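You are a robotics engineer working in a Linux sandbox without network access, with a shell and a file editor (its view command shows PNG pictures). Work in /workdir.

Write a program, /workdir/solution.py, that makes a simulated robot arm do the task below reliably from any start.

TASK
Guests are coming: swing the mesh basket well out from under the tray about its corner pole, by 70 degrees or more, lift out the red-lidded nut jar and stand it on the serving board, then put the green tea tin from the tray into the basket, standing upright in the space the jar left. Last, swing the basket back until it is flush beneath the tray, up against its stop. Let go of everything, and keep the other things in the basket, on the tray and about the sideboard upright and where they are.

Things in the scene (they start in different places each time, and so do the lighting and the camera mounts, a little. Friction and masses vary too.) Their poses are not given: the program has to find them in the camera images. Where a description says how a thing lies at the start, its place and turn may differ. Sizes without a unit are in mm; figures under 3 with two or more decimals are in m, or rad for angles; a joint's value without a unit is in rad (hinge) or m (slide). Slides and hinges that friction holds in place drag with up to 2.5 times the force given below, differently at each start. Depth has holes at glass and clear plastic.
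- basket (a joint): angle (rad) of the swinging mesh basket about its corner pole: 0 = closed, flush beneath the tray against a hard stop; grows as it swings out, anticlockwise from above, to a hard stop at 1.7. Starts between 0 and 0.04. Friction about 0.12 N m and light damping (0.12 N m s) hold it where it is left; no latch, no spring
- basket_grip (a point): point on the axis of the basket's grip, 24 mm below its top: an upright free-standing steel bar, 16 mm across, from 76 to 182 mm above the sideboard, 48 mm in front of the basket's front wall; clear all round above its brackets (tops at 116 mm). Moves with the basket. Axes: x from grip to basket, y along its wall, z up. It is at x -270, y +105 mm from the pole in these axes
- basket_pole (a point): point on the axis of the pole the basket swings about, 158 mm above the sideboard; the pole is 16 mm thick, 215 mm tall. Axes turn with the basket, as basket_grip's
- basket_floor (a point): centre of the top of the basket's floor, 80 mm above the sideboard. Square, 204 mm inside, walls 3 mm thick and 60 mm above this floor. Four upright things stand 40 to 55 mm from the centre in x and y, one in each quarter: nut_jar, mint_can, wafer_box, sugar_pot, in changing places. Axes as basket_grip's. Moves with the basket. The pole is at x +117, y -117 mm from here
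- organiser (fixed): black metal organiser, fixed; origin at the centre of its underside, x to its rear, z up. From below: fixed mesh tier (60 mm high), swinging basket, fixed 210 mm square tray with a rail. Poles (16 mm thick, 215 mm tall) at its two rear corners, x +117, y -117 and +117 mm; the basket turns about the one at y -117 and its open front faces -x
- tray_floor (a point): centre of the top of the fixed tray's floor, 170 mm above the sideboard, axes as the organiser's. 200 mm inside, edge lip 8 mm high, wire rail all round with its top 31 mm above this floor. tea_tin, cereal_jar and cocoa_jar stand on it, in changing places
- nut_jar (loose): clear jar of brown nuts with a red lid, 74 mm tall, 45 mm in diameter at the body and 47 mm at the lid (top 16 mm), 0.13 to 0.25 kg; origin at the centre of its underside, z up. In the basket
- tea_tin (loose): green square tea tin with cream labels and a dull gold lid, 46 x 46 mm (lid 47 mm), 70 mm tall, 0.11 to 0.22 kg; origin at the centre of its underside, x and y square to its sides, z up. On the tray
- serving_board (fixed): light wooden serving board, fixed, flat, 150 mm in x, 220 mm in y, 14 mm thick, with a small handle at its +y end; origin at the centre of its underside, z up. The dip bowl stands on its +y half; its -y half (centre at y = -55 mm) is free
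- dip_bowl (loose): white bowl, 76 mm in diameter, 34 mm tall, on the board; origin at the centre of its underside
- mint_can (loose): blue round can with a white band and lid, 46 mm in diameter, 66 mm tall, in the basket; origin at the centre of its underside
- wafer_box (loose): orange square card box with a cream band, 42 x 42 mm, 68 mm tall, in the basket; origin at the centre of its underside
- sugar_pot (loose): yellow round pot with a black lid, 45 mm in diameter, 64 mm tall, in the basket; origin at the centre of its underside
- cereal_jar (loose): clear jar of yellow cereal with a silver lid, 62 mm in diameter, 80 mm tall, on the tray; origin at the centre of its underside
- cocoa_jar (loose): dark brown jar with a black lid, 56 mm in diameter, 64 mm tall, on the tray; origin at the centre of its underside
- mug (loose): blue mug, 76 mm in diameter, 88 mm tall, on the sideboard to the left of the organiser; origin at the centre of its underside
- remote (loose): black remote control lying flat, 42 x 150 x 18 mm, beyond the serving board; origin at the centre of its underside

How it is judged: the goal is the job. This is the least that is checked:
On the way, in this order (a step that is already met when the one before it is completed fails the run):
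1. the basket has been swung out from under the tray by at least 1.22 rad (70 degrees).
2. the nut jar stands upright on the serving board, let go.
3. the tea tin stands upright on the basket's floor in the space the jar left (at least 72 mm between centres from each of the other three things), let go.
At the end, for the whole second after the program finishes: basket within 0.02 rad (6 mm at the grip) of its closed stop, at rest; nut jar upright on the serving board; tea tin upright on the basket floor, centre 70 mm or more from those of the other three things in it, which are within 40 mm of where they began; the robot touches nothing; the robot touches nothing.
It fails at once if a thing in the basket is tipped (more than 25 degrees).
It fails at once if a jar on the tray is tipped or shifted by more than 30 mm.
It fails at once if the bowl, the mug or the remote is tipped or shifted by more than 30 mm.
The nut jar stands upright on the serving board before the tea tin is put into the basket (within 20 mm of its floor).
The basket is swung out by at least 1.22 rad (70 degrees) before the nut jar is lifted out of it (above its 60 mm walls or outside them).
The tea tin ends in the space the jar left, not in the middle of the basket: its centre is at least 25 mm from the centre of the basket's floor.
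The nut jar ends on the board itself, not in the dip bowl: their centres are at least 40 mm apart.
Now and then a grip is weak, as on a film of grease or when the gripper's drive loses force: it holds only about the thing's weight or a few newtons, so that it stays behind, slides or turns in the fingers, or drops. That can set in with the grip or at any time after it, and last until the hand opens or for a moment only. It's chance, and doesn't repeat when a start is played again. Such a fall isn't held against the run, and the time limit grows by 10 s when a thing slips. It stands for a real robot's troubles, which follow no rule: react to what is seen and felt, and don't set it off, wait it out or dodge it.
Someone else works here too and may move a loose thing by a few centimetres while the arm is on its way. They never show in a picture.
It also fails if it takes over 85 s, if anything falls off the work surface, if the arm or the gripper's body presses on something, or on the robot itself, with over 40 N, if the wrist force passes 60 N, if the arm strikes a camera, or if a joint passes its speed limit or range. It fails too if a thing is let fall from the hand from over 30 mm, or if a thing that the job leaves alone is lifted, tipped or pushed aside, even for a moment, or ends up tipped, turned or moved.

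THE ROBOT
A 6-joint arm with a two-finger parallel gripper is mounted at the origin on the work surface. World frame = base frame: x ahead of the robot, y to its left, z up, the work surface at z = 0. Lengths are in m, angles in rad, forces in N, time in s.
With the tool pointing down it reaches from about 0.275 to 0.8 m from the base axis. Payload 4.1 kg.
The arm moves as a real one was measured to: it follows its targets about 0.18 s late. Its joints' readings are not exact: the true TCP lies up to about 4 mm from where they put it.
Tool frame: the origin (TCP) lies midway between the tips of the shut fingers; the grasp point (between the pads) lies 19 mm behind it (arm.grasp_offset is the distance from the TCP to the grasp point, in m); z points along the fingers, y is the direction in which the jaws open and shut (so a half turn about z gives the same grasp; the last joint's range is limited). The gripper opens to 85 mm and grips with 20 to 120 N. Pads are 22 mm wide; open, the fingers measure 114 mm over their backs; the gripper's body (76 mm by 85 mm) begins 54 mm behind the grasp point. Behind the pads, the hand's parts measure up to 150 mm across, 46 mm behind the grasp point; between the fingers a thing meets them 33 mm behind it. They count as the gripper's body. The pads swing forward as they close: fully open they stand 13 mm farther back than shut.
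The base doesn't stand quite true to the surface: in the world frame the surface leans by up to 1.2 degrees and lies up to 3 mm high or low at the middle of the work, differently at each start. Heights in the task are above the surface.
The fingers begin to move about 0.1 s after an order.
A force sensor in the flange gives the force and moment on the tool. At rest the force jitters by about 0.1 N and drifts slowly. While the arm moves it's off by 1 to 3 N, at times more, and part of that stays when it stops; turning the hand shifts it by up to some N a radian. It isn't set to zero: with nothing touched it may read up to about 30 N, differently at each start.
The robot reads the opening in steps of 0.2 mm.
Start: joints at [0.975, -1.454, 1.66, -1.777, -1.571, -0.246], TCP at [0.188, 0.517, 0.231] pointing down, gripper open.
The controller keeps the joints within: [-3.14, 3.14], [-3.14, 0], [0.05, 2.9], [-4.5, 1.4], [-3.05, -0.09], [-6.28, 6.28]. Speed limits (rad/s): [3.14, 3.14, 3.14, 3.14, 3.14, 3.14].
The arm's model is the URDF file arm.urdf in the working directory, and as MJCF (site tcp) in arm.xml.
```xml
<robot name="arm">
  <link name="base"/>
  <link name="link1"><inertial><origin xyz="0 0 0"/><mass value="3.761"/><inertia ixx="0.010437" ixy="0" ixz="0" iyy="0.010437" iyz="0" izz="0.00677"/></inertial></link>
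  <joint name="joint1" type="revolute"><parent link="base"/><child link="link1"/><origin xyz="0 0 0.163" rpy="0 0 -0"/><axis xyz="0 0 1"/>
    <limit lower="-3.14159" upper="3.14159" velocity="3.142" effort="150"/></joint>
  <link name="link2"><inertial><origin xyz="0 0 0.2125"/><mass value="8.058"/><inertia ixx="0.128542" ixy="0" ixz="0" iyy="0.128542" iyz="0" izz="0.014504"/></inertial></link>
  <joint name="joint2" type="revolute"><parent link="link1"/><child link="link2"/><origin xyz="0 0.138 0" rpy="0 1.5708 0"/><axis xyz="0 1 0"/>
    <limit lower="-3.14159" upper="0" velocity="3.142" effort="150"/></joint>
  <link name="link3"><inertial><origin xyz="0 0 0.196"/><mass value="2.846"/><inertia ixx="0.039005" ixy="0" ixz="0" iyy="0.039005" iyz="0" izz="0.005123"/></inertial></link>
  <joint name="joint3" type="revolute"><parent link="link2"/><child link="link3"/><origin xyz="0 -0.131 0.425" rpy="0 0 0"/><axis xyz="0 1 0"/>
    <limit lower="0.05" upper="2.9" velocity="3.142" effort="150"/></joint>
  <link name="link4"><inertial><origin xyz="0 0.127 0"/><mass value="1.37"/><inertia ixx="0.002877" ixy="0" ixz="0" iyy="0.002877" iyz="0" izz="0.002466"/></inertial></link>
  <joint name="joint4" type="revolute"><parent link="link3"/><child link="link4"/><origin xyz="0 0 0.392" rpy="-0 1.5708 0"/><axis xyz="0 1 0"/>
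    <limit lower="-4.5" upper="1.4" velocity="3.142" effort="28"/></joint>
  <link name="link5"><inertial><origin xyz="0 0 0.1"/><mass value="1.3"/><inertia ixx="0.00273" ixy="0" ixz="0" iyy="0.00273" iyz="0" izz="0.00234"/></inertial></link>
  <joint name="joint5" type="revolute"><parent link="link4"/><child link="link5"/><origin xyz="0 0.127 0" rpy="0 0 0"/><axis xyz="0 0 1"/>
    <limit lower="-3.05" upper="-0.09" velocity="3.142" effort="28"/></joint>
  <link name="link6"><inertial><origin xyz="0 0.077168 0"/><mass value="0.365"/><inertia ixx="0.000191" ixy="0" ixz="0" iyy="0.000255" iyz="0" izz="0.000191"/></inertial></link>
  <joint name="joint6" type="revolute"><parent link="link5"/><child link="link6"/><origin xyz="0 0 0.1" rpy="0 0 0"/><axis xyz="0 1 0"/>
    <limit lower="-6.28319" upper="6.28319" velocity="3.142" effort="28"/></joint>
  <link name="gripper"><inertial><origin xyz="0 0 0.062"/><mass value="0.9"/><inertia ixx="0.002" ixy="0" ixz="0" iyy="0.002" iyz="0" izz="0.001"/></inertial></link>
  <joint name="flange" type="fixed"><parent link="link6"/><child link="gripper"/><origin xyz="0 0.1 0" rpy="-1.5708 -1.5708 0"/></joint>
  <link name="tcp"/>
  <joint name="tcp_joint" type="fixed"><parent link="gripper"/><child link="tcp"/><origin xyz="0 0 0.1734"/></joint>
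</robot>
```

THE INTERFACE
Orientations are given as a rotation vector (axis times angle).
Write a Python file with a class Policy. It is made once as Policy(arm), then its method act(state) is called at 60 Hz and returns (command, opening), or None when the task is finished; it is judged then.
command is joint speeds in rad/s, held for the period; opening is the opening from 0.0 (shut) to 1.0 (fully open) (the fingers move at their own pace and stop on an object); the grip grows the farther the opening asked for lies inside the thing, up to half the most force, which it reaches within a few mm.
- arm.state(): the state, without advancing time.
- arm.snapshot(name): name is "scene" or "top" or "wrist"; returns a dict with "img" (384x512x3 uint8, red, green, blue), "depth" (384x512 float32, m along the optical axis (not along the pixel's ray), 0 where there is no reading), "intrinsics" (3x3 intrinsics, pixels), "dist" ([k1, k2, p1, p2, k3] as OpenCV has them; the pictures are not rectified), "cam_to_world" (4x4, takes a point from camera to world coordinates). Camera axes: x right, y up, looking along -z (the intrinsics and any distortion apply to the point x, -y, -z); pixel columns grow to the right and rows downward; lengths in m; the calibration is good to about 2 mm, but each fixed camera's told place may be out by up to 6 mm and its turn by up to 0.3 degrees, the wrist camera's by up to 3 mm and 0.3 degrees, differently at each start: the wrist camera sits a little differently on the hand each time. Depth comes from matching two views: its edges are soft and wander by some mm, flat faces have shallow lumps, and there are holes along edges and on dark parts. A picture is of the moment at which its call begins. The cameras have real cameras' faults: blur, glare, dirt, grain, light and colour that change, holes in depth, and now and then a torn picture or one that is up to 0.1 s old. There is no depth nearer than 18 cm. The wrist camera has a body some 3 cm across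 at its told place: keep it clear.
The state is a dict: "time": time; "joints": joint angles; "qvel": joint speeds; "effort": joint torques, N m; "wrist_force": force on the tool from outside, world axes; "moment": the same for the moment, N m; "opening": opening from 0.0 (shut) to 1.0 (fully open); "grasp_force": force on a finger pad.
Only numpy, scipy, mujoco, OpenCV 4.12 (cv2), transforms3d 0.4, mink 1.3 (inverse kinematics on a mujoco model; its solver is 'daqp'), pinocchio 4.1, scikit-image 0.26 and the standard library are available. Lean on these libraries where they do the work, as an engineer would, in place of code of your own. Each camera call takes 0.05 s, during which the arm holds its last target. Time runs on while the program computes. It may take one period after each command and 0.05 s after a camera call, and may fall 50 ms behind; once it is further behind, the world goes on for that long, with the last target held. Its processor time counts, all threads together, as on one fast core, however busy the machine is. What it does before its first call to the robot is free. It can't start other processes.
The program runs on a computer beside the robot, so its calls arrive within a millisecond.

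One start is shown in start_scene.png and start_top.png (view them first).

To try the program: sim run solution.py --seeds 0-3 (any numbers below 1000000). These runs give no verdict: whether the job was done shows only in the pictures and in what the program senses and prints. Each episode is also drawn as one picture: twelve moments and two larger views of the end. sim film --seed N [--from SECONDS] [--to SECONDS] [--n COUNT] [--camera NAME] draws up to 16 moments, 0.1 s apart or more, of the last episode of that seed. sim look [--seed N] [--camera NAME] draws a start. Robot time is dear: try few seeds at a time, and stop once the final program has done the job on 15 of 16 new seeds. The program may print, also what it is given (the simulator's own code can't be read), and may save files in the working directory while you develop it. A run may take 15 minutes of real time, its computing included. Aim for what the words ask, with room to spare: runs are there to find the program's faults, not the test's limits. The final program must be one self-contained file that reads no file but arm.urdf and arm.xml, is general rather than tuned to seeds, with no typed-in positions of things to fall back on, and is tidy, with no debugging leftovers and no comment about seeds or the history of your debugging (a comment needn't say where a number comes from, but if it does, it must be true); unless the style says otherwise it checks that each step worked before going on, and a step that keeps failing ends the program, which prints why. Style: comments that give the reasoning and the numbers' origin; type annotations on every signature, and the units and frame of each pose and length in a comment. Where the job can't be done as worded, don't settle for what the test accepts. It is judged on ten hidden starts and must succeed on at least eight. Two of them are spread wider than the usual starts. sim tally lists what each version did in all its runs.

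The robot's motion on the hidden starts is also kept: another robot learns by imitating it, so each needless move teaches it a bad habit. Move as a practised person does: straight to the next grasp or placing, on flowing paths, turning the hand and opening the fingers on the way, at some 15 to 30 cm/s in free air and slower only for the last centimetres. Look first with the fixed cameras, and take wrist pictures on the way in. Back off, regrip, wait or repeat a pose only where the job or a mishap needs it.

View /workdir/start_scene.png

View /workdir/start_top.png

```bash
cd /workdir; ls -la; cat arm.xml; sim --help; nproc; python -V
```

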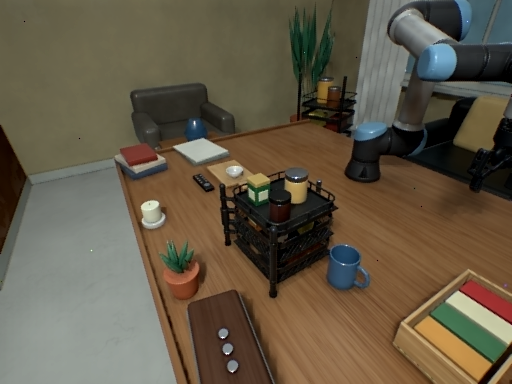

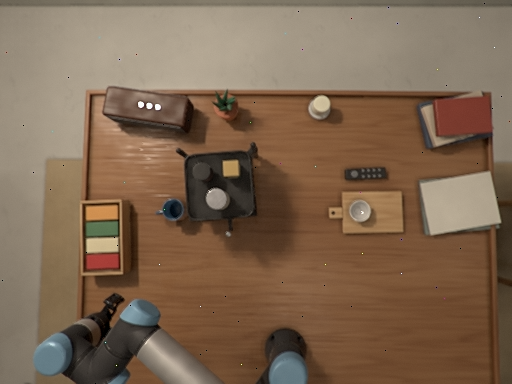

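```text
total 472
drwxr-xr-x  3 agent agent   4096 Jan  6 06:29 .
drwxr-xr-x 23 root  root    4096 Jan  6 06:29 ..
-rw-r--r--  1 agent agent   2853 Jan  1  1970 arm.urdf
-rw-r--r--  1 agent agent   1908 Jan  1  1970 arm.xml
drwxr-xr-x  2 agent agent   4096 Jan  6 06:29 pics
-rw-r--r--  1 agent agent 240239 Jan  1  1970 start_scene.png
-rw-r--r--  1 agent agent 220913 Jan  1  1970 start_top.png
<mujoco model="arm">
  <compiler angle="radian" eulerseq="XYZ"/>
  <worldbody>
    <body name="link1" pos="0 0 0.163" euler="0 0 -0">
      <joint name="joint1" axis="0 0 1" range="-3.14159 3.14159" armature="2.92"/>
      <inertial pos="0 0 0" mass="3.761" fullinertia="0.010437 0.010437 0.00677 0 0 0"/>
      <body name="link2" pos="0 0.138 0" euler="0 1.5708 0">
        <joint name="joint2" axis="0 1 0" range="-3.14159 0" armature="2.92"/>
        <inertial pos="0 0 0.2125" mass="8.058" fullinertia="0.128542 0.128542 0.014504 0 0 0"/>
        <body name="link3" pos="0 -0.131 0.425" euler="0 0 0">
          <joint name="joint3" axis="0 1 0" range="0.05 2.9" armature="2.59"/>
          <inertial pos="0 0 0.196" mass="2.846" fullinertia="0.039005 0.039005 0.005123 0 0 0"/>
          <body name="link4" pos="0 0 0.392" euler="-0 1.5708 0">
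            <joint name="joint4" axis="0 1 0" range="-4.5 1.4" armature="0.302"/>
            <inertial pos="0 0.127 0" mass="1.37" fullinertia="0.002877 0.002877 0.002466 0 0 0"/>
            <body name="link5" pos="0 0.127 0" euler="0 0 0">
              <joint name="joint5" axis="0 0 1" range="-3.05 -0.09" armature="0.297"/>
              <inertial pos="0 0 0.1" mass="1.3" fullinertia="0.00273 0.00273 0.00234 0 0 0"/>
              <body name="link6" pos="0 0 0.1" euler="0 0 0">
                <joint name="joint6" axis="0 1 0" range="-6.28319 6.28319" armature="0.292"/>
                <inertial pos="0 0.077168 0" mass="0.365" fullinertia="0.000191 0.000255 0.000191 0 0 0"/>
                <body name="gripper" pos="0 0.1 0" euler="-1.5708 -1.5708 0">
                  <inertial pos="0 0 0.062" mass="0.9" diaginertia="0.002 0.002 0.001"/>
                  <site name="tcp" pos="0 0 0.1734"/>
                </body>
              </body>
            </body>
          </body>
        </body>
      </body>
    </body>
  </worldbody>
</mujoco>usage: sim [-h] {run,look,film,tally} ...

positional arguments:
  {run,look,film,tally}

options:
  -h, --help            show this help message and exit
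4
Python 3.13.15
```

```bash
cd /workdir; for c in run look film tally; do sim $c --help; done; ls pics
mkdir -p dev data; cat > dev/grab.py <<'E'
import numpy as np, pickle, time, os
class Policy:
    def __init__(s, arm):
        s.arm=arm
        print([a for a in dir(arm) if not a.startswith('_')], arm.grasp_offset)
        d={'state':arm.state()}
        for n in ['scene','top','wrist']:
            d[n]=[arm.snapshot(n) for _ in range(3)]
        print(arm.state())
        k=len(os.listdir('/workdir/data'))
        pickle.dump(d,open(f'/workdir/data/start_{time.time_ns()}.pkl','wb'))
    def act(s,state): return None
E
sim run dev/grab.py --seeds 0-5; ls -la data pics
```

```text
usage: sim run [-h] [--seeds SEEDS] [--film] program

positional arguments:
  program

options:
  -h, --help     show this help message and exit
  --seeds SEEDS
  --film
usage: sim look [-h] [--seed SEED] [--camera CAMERA]

options:
  -h, --help       show this help message and exit
  --seed SEED
  --camera CAMERA
usage: sim film [-h] [--seed SEED] [--from START] [--to STOP] [--n N]
                [--camera CAMERA]

options:
  -h, --help       show this help message and exit
  --seed SEED
  --from START
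  --to STOP
  --n N
  --camera CAMERA
usage: sim tally [-h] [program]

positional arguments:
  program

options:
  -h, --help  show this help message and exit
seed 0: ran (1.75 s)
  peaks (forces smoothed over 0.04 s; joint_speed as a share of its limit): {'wrist_N': 0.04, 'joint_speed': 0.0}
  printed:
    ['Unreachable', 'grasp_offset', 'snapshot', 'state'] 0.0187
    {'time': 0.45, 'joints': array([ 0.974892, -1.4535  ,  1.659996, -1.777296, -1.5708  , -0.246096]), 'qvel': array([ 2.75186897e-04,  7.87471005e-05, -5.46087797e-04,  4.18094795e-04,
            2.47889589e-04,  2.18006722e-04]), 'effort': array([-5.18471590e-02, -2.85699325e+01, -2.26102631e+01, -2.49458168e+00,
           -5.87174462e-03,  6.94501145e-03]), 'wrist_force': array([  6.12271544,  11.00860077, -18.44206389]), 'moment': array([ 0.27182626, -0.34831522, -0.11372019]), 'grasp_force': 0.0, 'opening': 1.0012295081967213}
seed 1: ran (1.75 s)
  peaks (forces smoothed over 0.04 s; joint_speed as a share of its limit): {'wrist_N': 0.02, 'joint_speed': 0.0}
  printed:
    ['Unreachable', 'grasp_offset', 'snapshot', 'state'] 0.0187
    {'time': 0.45, 'joints': array([ 0.974904, -1.4535  ,  1.659996, -1.777296, -1.5708  , -0.246096]), 'qvel': array([-0.0001877 , -0.00016373, -0.00056626,  0.00074425, -0.00073221,
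            0.00091034]), 'effort': array([-5.49485773e-01, -2.78177084e+01, -2.27206114e+01, -2.52431795e+00,
           -1.83494159e-02, -2.22149891e-04]), 'wrist_force': array([  1.52697768, -10.82606191,  -4.45906679]), 'moment': array([-0.11608158,  0.0417475 , -0.12948385]), 'grasp_force': 0.0, 'opening': 1.0012295081967213}
seed 2: ran (1.75 s)
  peaks (forces smoothed over 0.04 s; joint_speed as a share of its limit): {'wrist_N': 0.02, 'joint_speed': 0.0}
  printed:
    ['Unreachable', 'grasp_offset', 'snapshot', 'state'] 0.0187
    {'time': 0.45, 'joints': array([ 0.974904, -1.4535  ,  1.659996, -1.777296, -1.5708  , -0.246096]), 'qvel': array([ 1.07338703e-04, -4.59576780e-04, -7.24918533e-04,  5.30071449e-04,
           -2.27532737e-06,  6.75994569e-04]), 'effort': array([ 6.65103351e-02, -2.87406117e+01, -2.25850166e+01, -2.47746821e+00,
           -6.09936707e-03, -1.44467422e-03]), 'wrist_force': array([ -0.36633692,  -3.75463872, -16.09235418]), 'moment': array([ 0.14080414,  0.21691465, -0.05469963]), 'grasp_force': 0.0, 'opening': 1.0012295081967213}
seed 3: ran (1.75 s)
  peaks (forces smoothed over 0.04 s; joint_speed as a share of its limit): {'wrist_N': 0.02, 'joint_speed': 0.0}
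  printed:
    ['Unreachable', 'grasp_offset', 'snapshot', 'state'] 0.0187
    {'time': 0.45, 'joints': array([ 0.974904, -1.4535  ,  1.659996, -1.777296, -1.5708  , -0.246096]), 'qvel': array([ 2.03482210e-04, -2.11539343e-04, -3.65039412e-04,  3.51387836e-04,
            8.56056113e-04,  5.52027203e-05]), 'effort': array([ 6.19659333e-01, -2.88360723e+01, -2.25685213e+01, -2.47725939e+00,
            2.44900045e-02, -3.65747722e-03]), 'wrist_force': array([5.11997705, 0.23105047, 0.70681783]), 'moment': array([ 0.00781655, -0.0745563 , -0.0348163 ]), 'grasp_force': 0.0, 'opening': 1.0012295081967213}
seed 4: ran (1.75 s)
  peaks (forces smoothed over 0.04 s; joint_speed as a share of its limit): {'wrist_N': 0.02, 'joint_speed': 0.0}
  printed:
    ['Unreachable', 'grasp_offset', 'snapshot', 'state'] 0.0187
    {'time': 0.45, 'joints': array([ 0.974904, -1.4535  ,  1.659996, -1.777308, -1.5708  , -0.246096]), 'qvel': array([ 1.88588484e-05,  9.51054375e-04,  8.70997878e-05,  6.43698614e-04,
           -2.57370024e-04, -8.34631504e-04]), 'effort': array([-3.85551546e-01, -2.78433803e+01, -2.27254963e+01, -2.52391916e+00,
           -2.80963735e-02, -3.01884204e-03]), 'wrist_force': array([-13.24375676,  -1.17653518,  -3.71226909]), 'moment': array([ 0.01040134,  0.41537818, -0.15366557]), 'grasp_force': 0.0, 'opening': 1.0012295081967213}
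seed 5: ran (1.75 s)
  peaks (forces smoothed over 0.04 s; joint_speed as a share of its limit): {'wrist_N': 0.02, 'joint_speed': 0.0}
  printed:
    ['Unreachable', 'grasp_offset', 'snapshot', 'state'] 0.0187
    {'time': 0.45, 'joints': array([ 0.974904, -1.4535  ,  1.659996, -1.777296, -1.5708  , -0.246096]), 'qvel': array([ 5.23232952e-04, -2.51526410e-04, -1.15038660e-05,  4.56824353e-04,
            5.65803019e-04, -9.06221624e-06]), 'effort': array([-6.32679908e-02, -2.87624438e+01, -2.25752531e+01, -2.47881293e+00,
           -1.72643430e-02,  3.40235472e-03]), 'wrist_force': array([  2.16296892, -12.96982641,  -2.52068886]), 'moment': array([-0.77156319, -0.25243657,  0.53734741]), 'grasp_force': 0.0, 'opening': 1.0012295081967213}
6 run
data:
total 72632
drwxr-xr-x 2 agent agent     4096 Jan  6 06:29 .
drwxr-xr-x 5 agent agent     4096 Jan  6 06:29 ..
-rw-r--r-- 1 agent agent 12391007 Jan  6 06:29 start_1799216989877744935.pkl
-rw-r--r-- 1 agent agent 12391007 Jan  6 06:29 start_1799216989938248998.pkl
-rw-r--r-- 1 agent agent 12391007 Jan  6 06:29 start_1799216990166075801.pkl
-rw-r--r-- 1 agent agent 12391007 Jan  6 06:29 start_1799216990297285405.pkl
-rw-r--r-- 1 agent agent 12391007 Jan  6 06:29 start_1799216995459070697.pkl
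-rw-r--r-- 1 agent agent 12391007 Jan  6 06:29 start_1799216995631036170.pkl

pics:
total 8
drwxr-xr-x 2 agent agent 4096 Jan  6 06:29 .
drwxr-xr-x 5 agent agent 4096 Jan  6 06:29 ..
```

```bash
cd /workdir; cat > dev/v1.py <<'E'
import numpy as np,pickle,glob,cv2
np.set_printoptions(precision=4,suppress=True,linewidth=150)
fs=sorted(glob.glob('data/start_*'))
rows=[]
for f in fs:
    d=pickle.load(open(f,'rb'))
    print(f,d['state']['wrist_force'])
    r=[]
    for n in ['scene','top','wrist']:
        s=d[n][0]
        if f in fs[:2]:print(n,s['intrinsics'],s['dist'],s['cam_to_world'],sep='\n')
        r.append(s['img'][:,:,::-1])
    rows.append(np.hstack(r))
cv2.imwrite('pics/a.png',np.vstack(rows[:3]));cv2.imwrite('pics/b.png',np.vstack(rows[3:]))
d=pickle.load(open(fs[0],'rb'))
r=[]
for n in ['scene','top','wrist']:
    D=d[n][0]['depth']; lo,hi=np.percentile(D[D>0],[2,60])
    im=cv2.applyColorMap(np.clip((D-lo)/(hi-lo)*255,0,255).astype(np.uint8),cv2.COLORMAP_JET); im[D==0]=0;r.append(im)
cv2.imwrite('pics/c.png',np.hstack(r))
E
python dev/v1.py; python -c "import matplotlib; print('mpl')"
```

View /workdir/pics/a.png

View /workdir/pics/b.png

View /workdir/pics/c.png

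```text
data/start_1799216989877744935.pkl [ -0.4485  -3.9175 -15.9914]
scene
[[278.9333   0.     255.7667]
 [  0.     278.9333 191.7667]
 [  0.       0.       1.    ]]
[0. 0. 0. 0. 0.]
[[-0.8808 -0.2745  0.3858  0.9327]
 [ 0.4731 -0.4789  0.7395  0.7513]
 [-0.0182  0.8338  0.5517  0.6188]
 [ 0.      0.      0.      1.    ]]
top
[[345.12     0.     263.2173]
 [  0.     344.7467 191.98  ]
 [  0.       0.       1.    ]]
[-0.0546  0.0641  0.0003 -0.     -0.0207]
[[ 0.0121  0.9974 -0.0717  0.4899]
 [-0.9999  0.0129  0.011   0.0739]
 [ 0.0119  0.0716  0.9974  1.2868]
 [ 0.      0.      0.      1.    ]]
wrist
[[388.    0.  248.3]
 [  0.  388.  175.1]
 [  0.    0.    1. ]]
[ 0.16 -0.22  0.    0.    0.  ]
[[ 0.9395  0.3238  0.1115  0.2083]
 [-0.3425  0.888   0.3068  0.599 ]
 [ 0.0003 -0.3264  0.9452  0.3752]
 [ 0.      0.      0.      1.    ]]
data/start_1799216989938248998.pkl [5.3123 0.1566 0.8438]
scene
[[278.9333   0.     255.7667]
 [  0.     278.9333 191.7667]
 [  0.       0.       1.    ]]
[0. 0. 0. 0. 0.]
[[-0.8807 -0.281   0.3813  0.9224]
 [ 0.4732 -0.4855  0.7351  0.7395]
 [-0.0215  0.8278  0.5606  0.6195]
 [ 0.      0.      0.      1.    ]]
top
[[345.12     0.     263.2173]
 [  0.     344.7467 191.98  ]
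 [  0.       0.       1.    ]]
[-0.0546  0.0641  0.0003 -0.     -0.0207]
[[ 0.0237  0.998  -0.0586  0.483 ]
 [-0.9996  0.0228 -0.0158  0.0684]
 [-0.0144  0.0589  0.9982  1.2824]
 [ 0.      0.      0.      1.    ]]
wrist
[[388.    0.  248.3]
 [  0.  388.  175.1]
 [  0.    0.    1. ]]
[ 0.16 -0.22  0.    0.    0.  ]
[[ 0.9395  0.3238  0.1115  0.2083]
 [-0.3425  0.888   0.3068  0.599 ]
 [ 0.0003 -0.3264  0.9452  0.3752]
 [ 0.      0.      0.      1.    ]]
data/start_1799216990166075801.pkl [  5.9557  11.0915 -18.5557]
data/start_1799216990297285405.pkl [  1.5535 -10.8272  -4.7917]
data/start_1799216995459070697.pkl [  2.3903 -12.9921  -2.5938]
data/start_1799216995631036170.pkl [-13.423   -1.2846  -3.9672]
Traceback (most recent call last):
  File "<string>", line 1, in <module>
    import matplotlib; print('mpl')
    ^^^^^^^^^^^^^^^^^
ModuleNotFoundError: No module named 'matplotlib'
```

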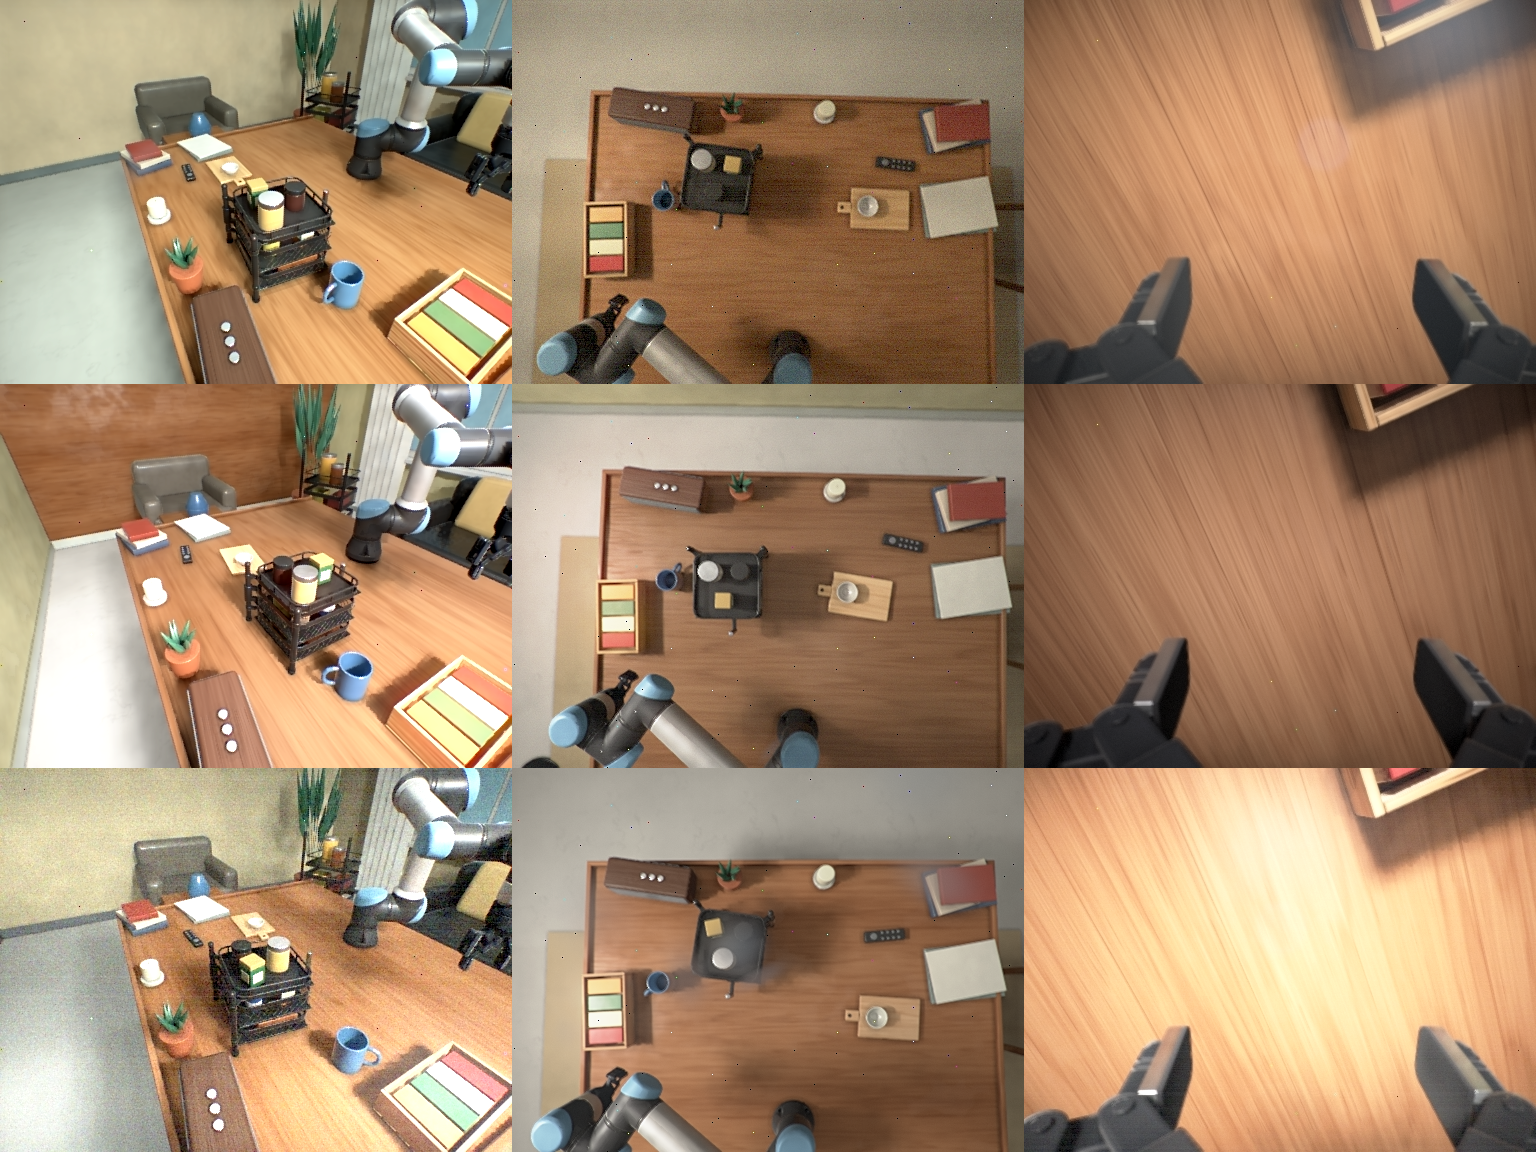

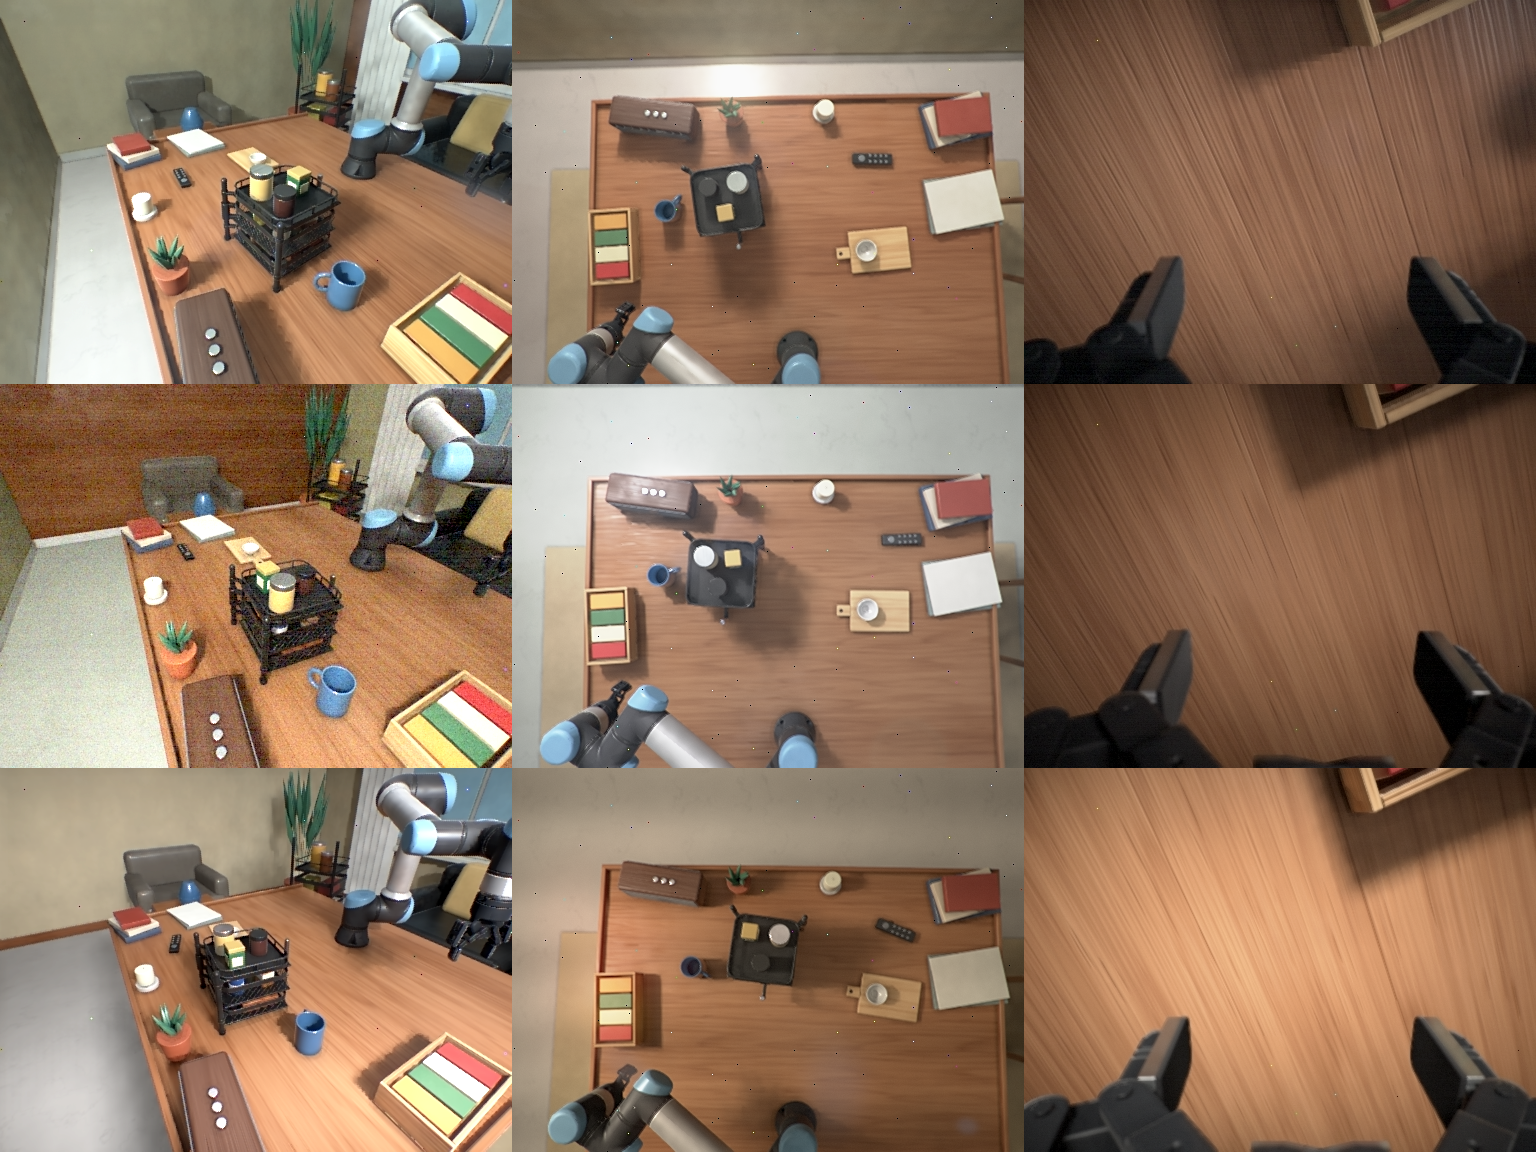

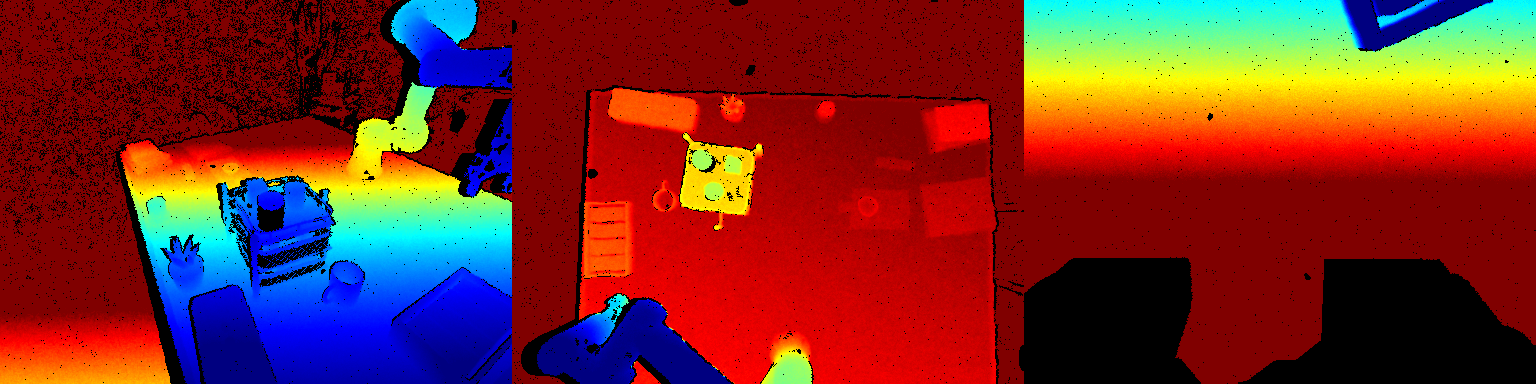

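```bash
cd /workdir; cat > dev/common.py <<'E'
import numpy as np,pickle,glob,cv2,mujoco
np.set_printoptions(precision=4,suppress=True,linewidth=150)
def cloud(s):
    v,u=np.mgrid[:384,:512]
    n=cv2.undistortPoints(np.stack([u,v],-1).reshape(-1,1,2).astype(np.float64),s['intrinsics'],np.array(s['dist'],float)).reshape(384,512,2)
    D=s['depth']
    P=np.stack([n[...,0]*D,-n[...,1]*D,-D],-1)
    T=s['cam_to_world']
    return P@T[:3,:3].T+T[:3,3]
def jet(z,lo,hi,ok):
    im=cv2.applyColorMap(np.clip((z-lo)/(hi-lo)*255,0,255).astype(np.uint8),cv2.COLORMAP_TURBO); im[~ok]=0;return im
def plane(P,ok):
    p=P[ok&(abs(P[...,2])<0.03)&(np.hypot(P[...,0],P[...,1])<0.9)][::7]
    m=np.ones(len(p),bool)
    for t in [.02,.01,.005,.004,.003,.003]:
        A=np.c_[p[:,:2],np.ones(len(p))]
        c=np.linalg.lstsq(A[m],p[m,2],rcond=None)[0]; r=A@c-p[:,2]; m=abs(r)<t
    return c,r[m].std(),m.mean()
E
cat > dev/v2.py <<'E'
from common import *
fs=sorted(glob.glob('data/start_*'))
rows=[]
for f in fs:
    d=pickle.load(open(f,'rb'))
    for n in ['scene','wrist','top']:
        s=d[n][0];P=cloud(s);ok=s['depth']>0
        c,sd,fr=plane(P,ok);print(n,c,sd,fr, c@[.5,0,1], c@[.2,.55,1])
    h=P[...,2]-P[...,:2]@c[:2]-c[2]
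    z=lambda im:cv2.resize(im,None,fx=4,fy=4,interpolation=cv2.INTER_NEAREST)
    a=np.s_[125:255,155:305];b=np.s_[150:280,305:425]
    rows.append(np.hstack([z(s['img'][a][...,::-1]),z(jet(h,.1,.26,ok)[a]),z(jet(h,-.01,.05,ok)[b])]))
cv2.imwrite('pics/a.png',np.vstack(rows[:3]));cv2.imwrite('pics/b.png',np.vstack(rows[3:]))
m=mujoco.MjModel.from_xml_path('arm.xml');dd=mujoco.MjData(m)
for f in fs:
    d=pickle.load(open(f,'rb'))
    dd.qpos[:]=d['state']['joints'];mujoco.mj_kinematics(m,dd)
    T=np.eye(4);T[:3,:3]=dd.site_xmat[0].reshape(3,3);T[:3,3]=dd.site_xpos[0]
    print(np.linalg.inv(T)@d['wrist'][0]['cam_to_world'])
print(T)
E
python dev/v2.py
```

View /workdir/pics/a.png

View /workdir/pics/b.png

```text
scene [ 0.0023  0.0172 -0.0095] 0.0015377395215230064 0.7050818010713769 -0.00838199822103283 0.00037650037614555924
wrist [ 0.0075  0.0187 -0.0038] 0.0007833849643475119 0.994991494991495 -2.7008931167373483e-05 0.008001371338761727
top [0.0056 0.0143 0.0035] 0.0016465437438386353 0.4922293676312969 0.0062766287717757815 0.012447833491475754
scene [ 0.0211  0.0038 -0.0156] 0.0015380498930296204 0.7083042568039079 -0.005033579144322311 -0.009243044900559556
wrist [ 0.0189  0.0112 -0.0119] 0.000797095231739426 0.9942633138923416 -0.0024756697199730775 -0.0020041911620299682
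top [ 0.0191  0.0019 -0.0103] 0.0016618431767580902 0.4876634057657346 -0.0007918051646154441 -0.0054612840429644595
scene [-0.0049  0.0145  0.0075] 0.0015344230089557422 0.7205429610971172 0.005090128251615811 0.01452595226955342
wrist [-0.0031  0.0174  0.0033] 0.0007856153037792832 0.9955570260433899 0.0017968776918738496 0.012263424515003826
top [-0.0009  0.0123  0.003 ] 0.0016541360945001985 0.5111829237180032 0.0025061150442112342 0.009531531992316166
scene [-0.0169 -0.0004  0.0083] 0.001523552282778572 0.752207580491781 -0.00012315862587765 0.00475714286289802
wrist [-0.0165  0.0034  0.0109] 0.0007883820802331075 0.9948441417151507 0.002611305004246922 0.009435186432165335
top [-0.0189  0.0024  0.012 ] 0.001650226327695799 0.4932778211466736 0.0025337241328695897 0.009493787022144132
scene [-0.0029  0.0139  0.0045] 0.0015482252322596903 0.7203886269467067 0.003037276671280297 0.011543247292711362
wrist [ 0.0019  0.0227 -0.0032] 0.0007892580520280803 0.9962415310815489 -0.0022105049644164567 0.009721073287875102
top [-0.0015  0.0177 -0.004 ] 0.0016690129481788981 0.49309309309309307 -0.004697208014953339 0.005453028539608791
scene [-0.0163 -0.0049  0.0156] 0.0015373755922776483 0.7341876808598594 0.007410916142632779 0.009602814618046431
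wrist [-0.0115  0.0009  0.0082] 0.0007978702452907388 0.9956020328381548 0.0024555111296892225 0.006400530219793693
top [-0.0119 -0.002   0.0035] 0.0016721184822266573 0.4824208500962043 -0.0024545487427400405 1.982862424863537e-05
[[ 0.0003  0.9452  0.3264  0.0841]
 [ 1.     -0.0001 -0.0004 -0.0096]
 [-0.0003  0.3264 -0.9452 -0.1439]
 [ 0.      0.      0.      1.    ]]
[[ 0.0003  0.9452  0.3264  0.0841]
 [ 1.     -0.0001 -0.0004 -0.0096]
 [-0.0003  0.3264 -0.9452 -0.1439]
 [ 0.      0.      0.      1.    ]]
[[ 0.0003  0.9452  0.3264  0.0841]
 [ 1.     -0.0001 -0.0004 -0.0096]
 [-0.0003  0.3264 -0.9452 -0.1439]
 [ 0.      0.      0.      1.    ]]
[[ 0.0003  0.9452  0.3264  0.0841]
 [ 1.     -0.0001 -0.0004 -0.0096]
 [-0.0003  0.3264 -0.9452 -0.1439]
 [ 0.      0.      0.      1.    ]]
[[ 0.0003  0.9452  0.3264  0.0841]
 [ 1.     -0.0001 -0.0004 -0.0096]
 [-0.0003  0.3264 -0.9452 -0.1439]
 [ 0.      0.      0.      1.    ]]
[[ 0.0003  0.9452  0.3264  0.0841]
 [ 1.     -0.0001 -0.0004 -0.0096]
 [-0.0003  0.3264 -0.9452 -0.1439]
 [ 0.      0.      0.      1.    ]]
[[ 0.3427  0.9394  0.      0.1885]
 [ 0.9394 -0.3427 -0.      0.5167]
 [-0.      0.     -1.      0.2313]
 [ 0.      0.      0.      1.    ]]
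```

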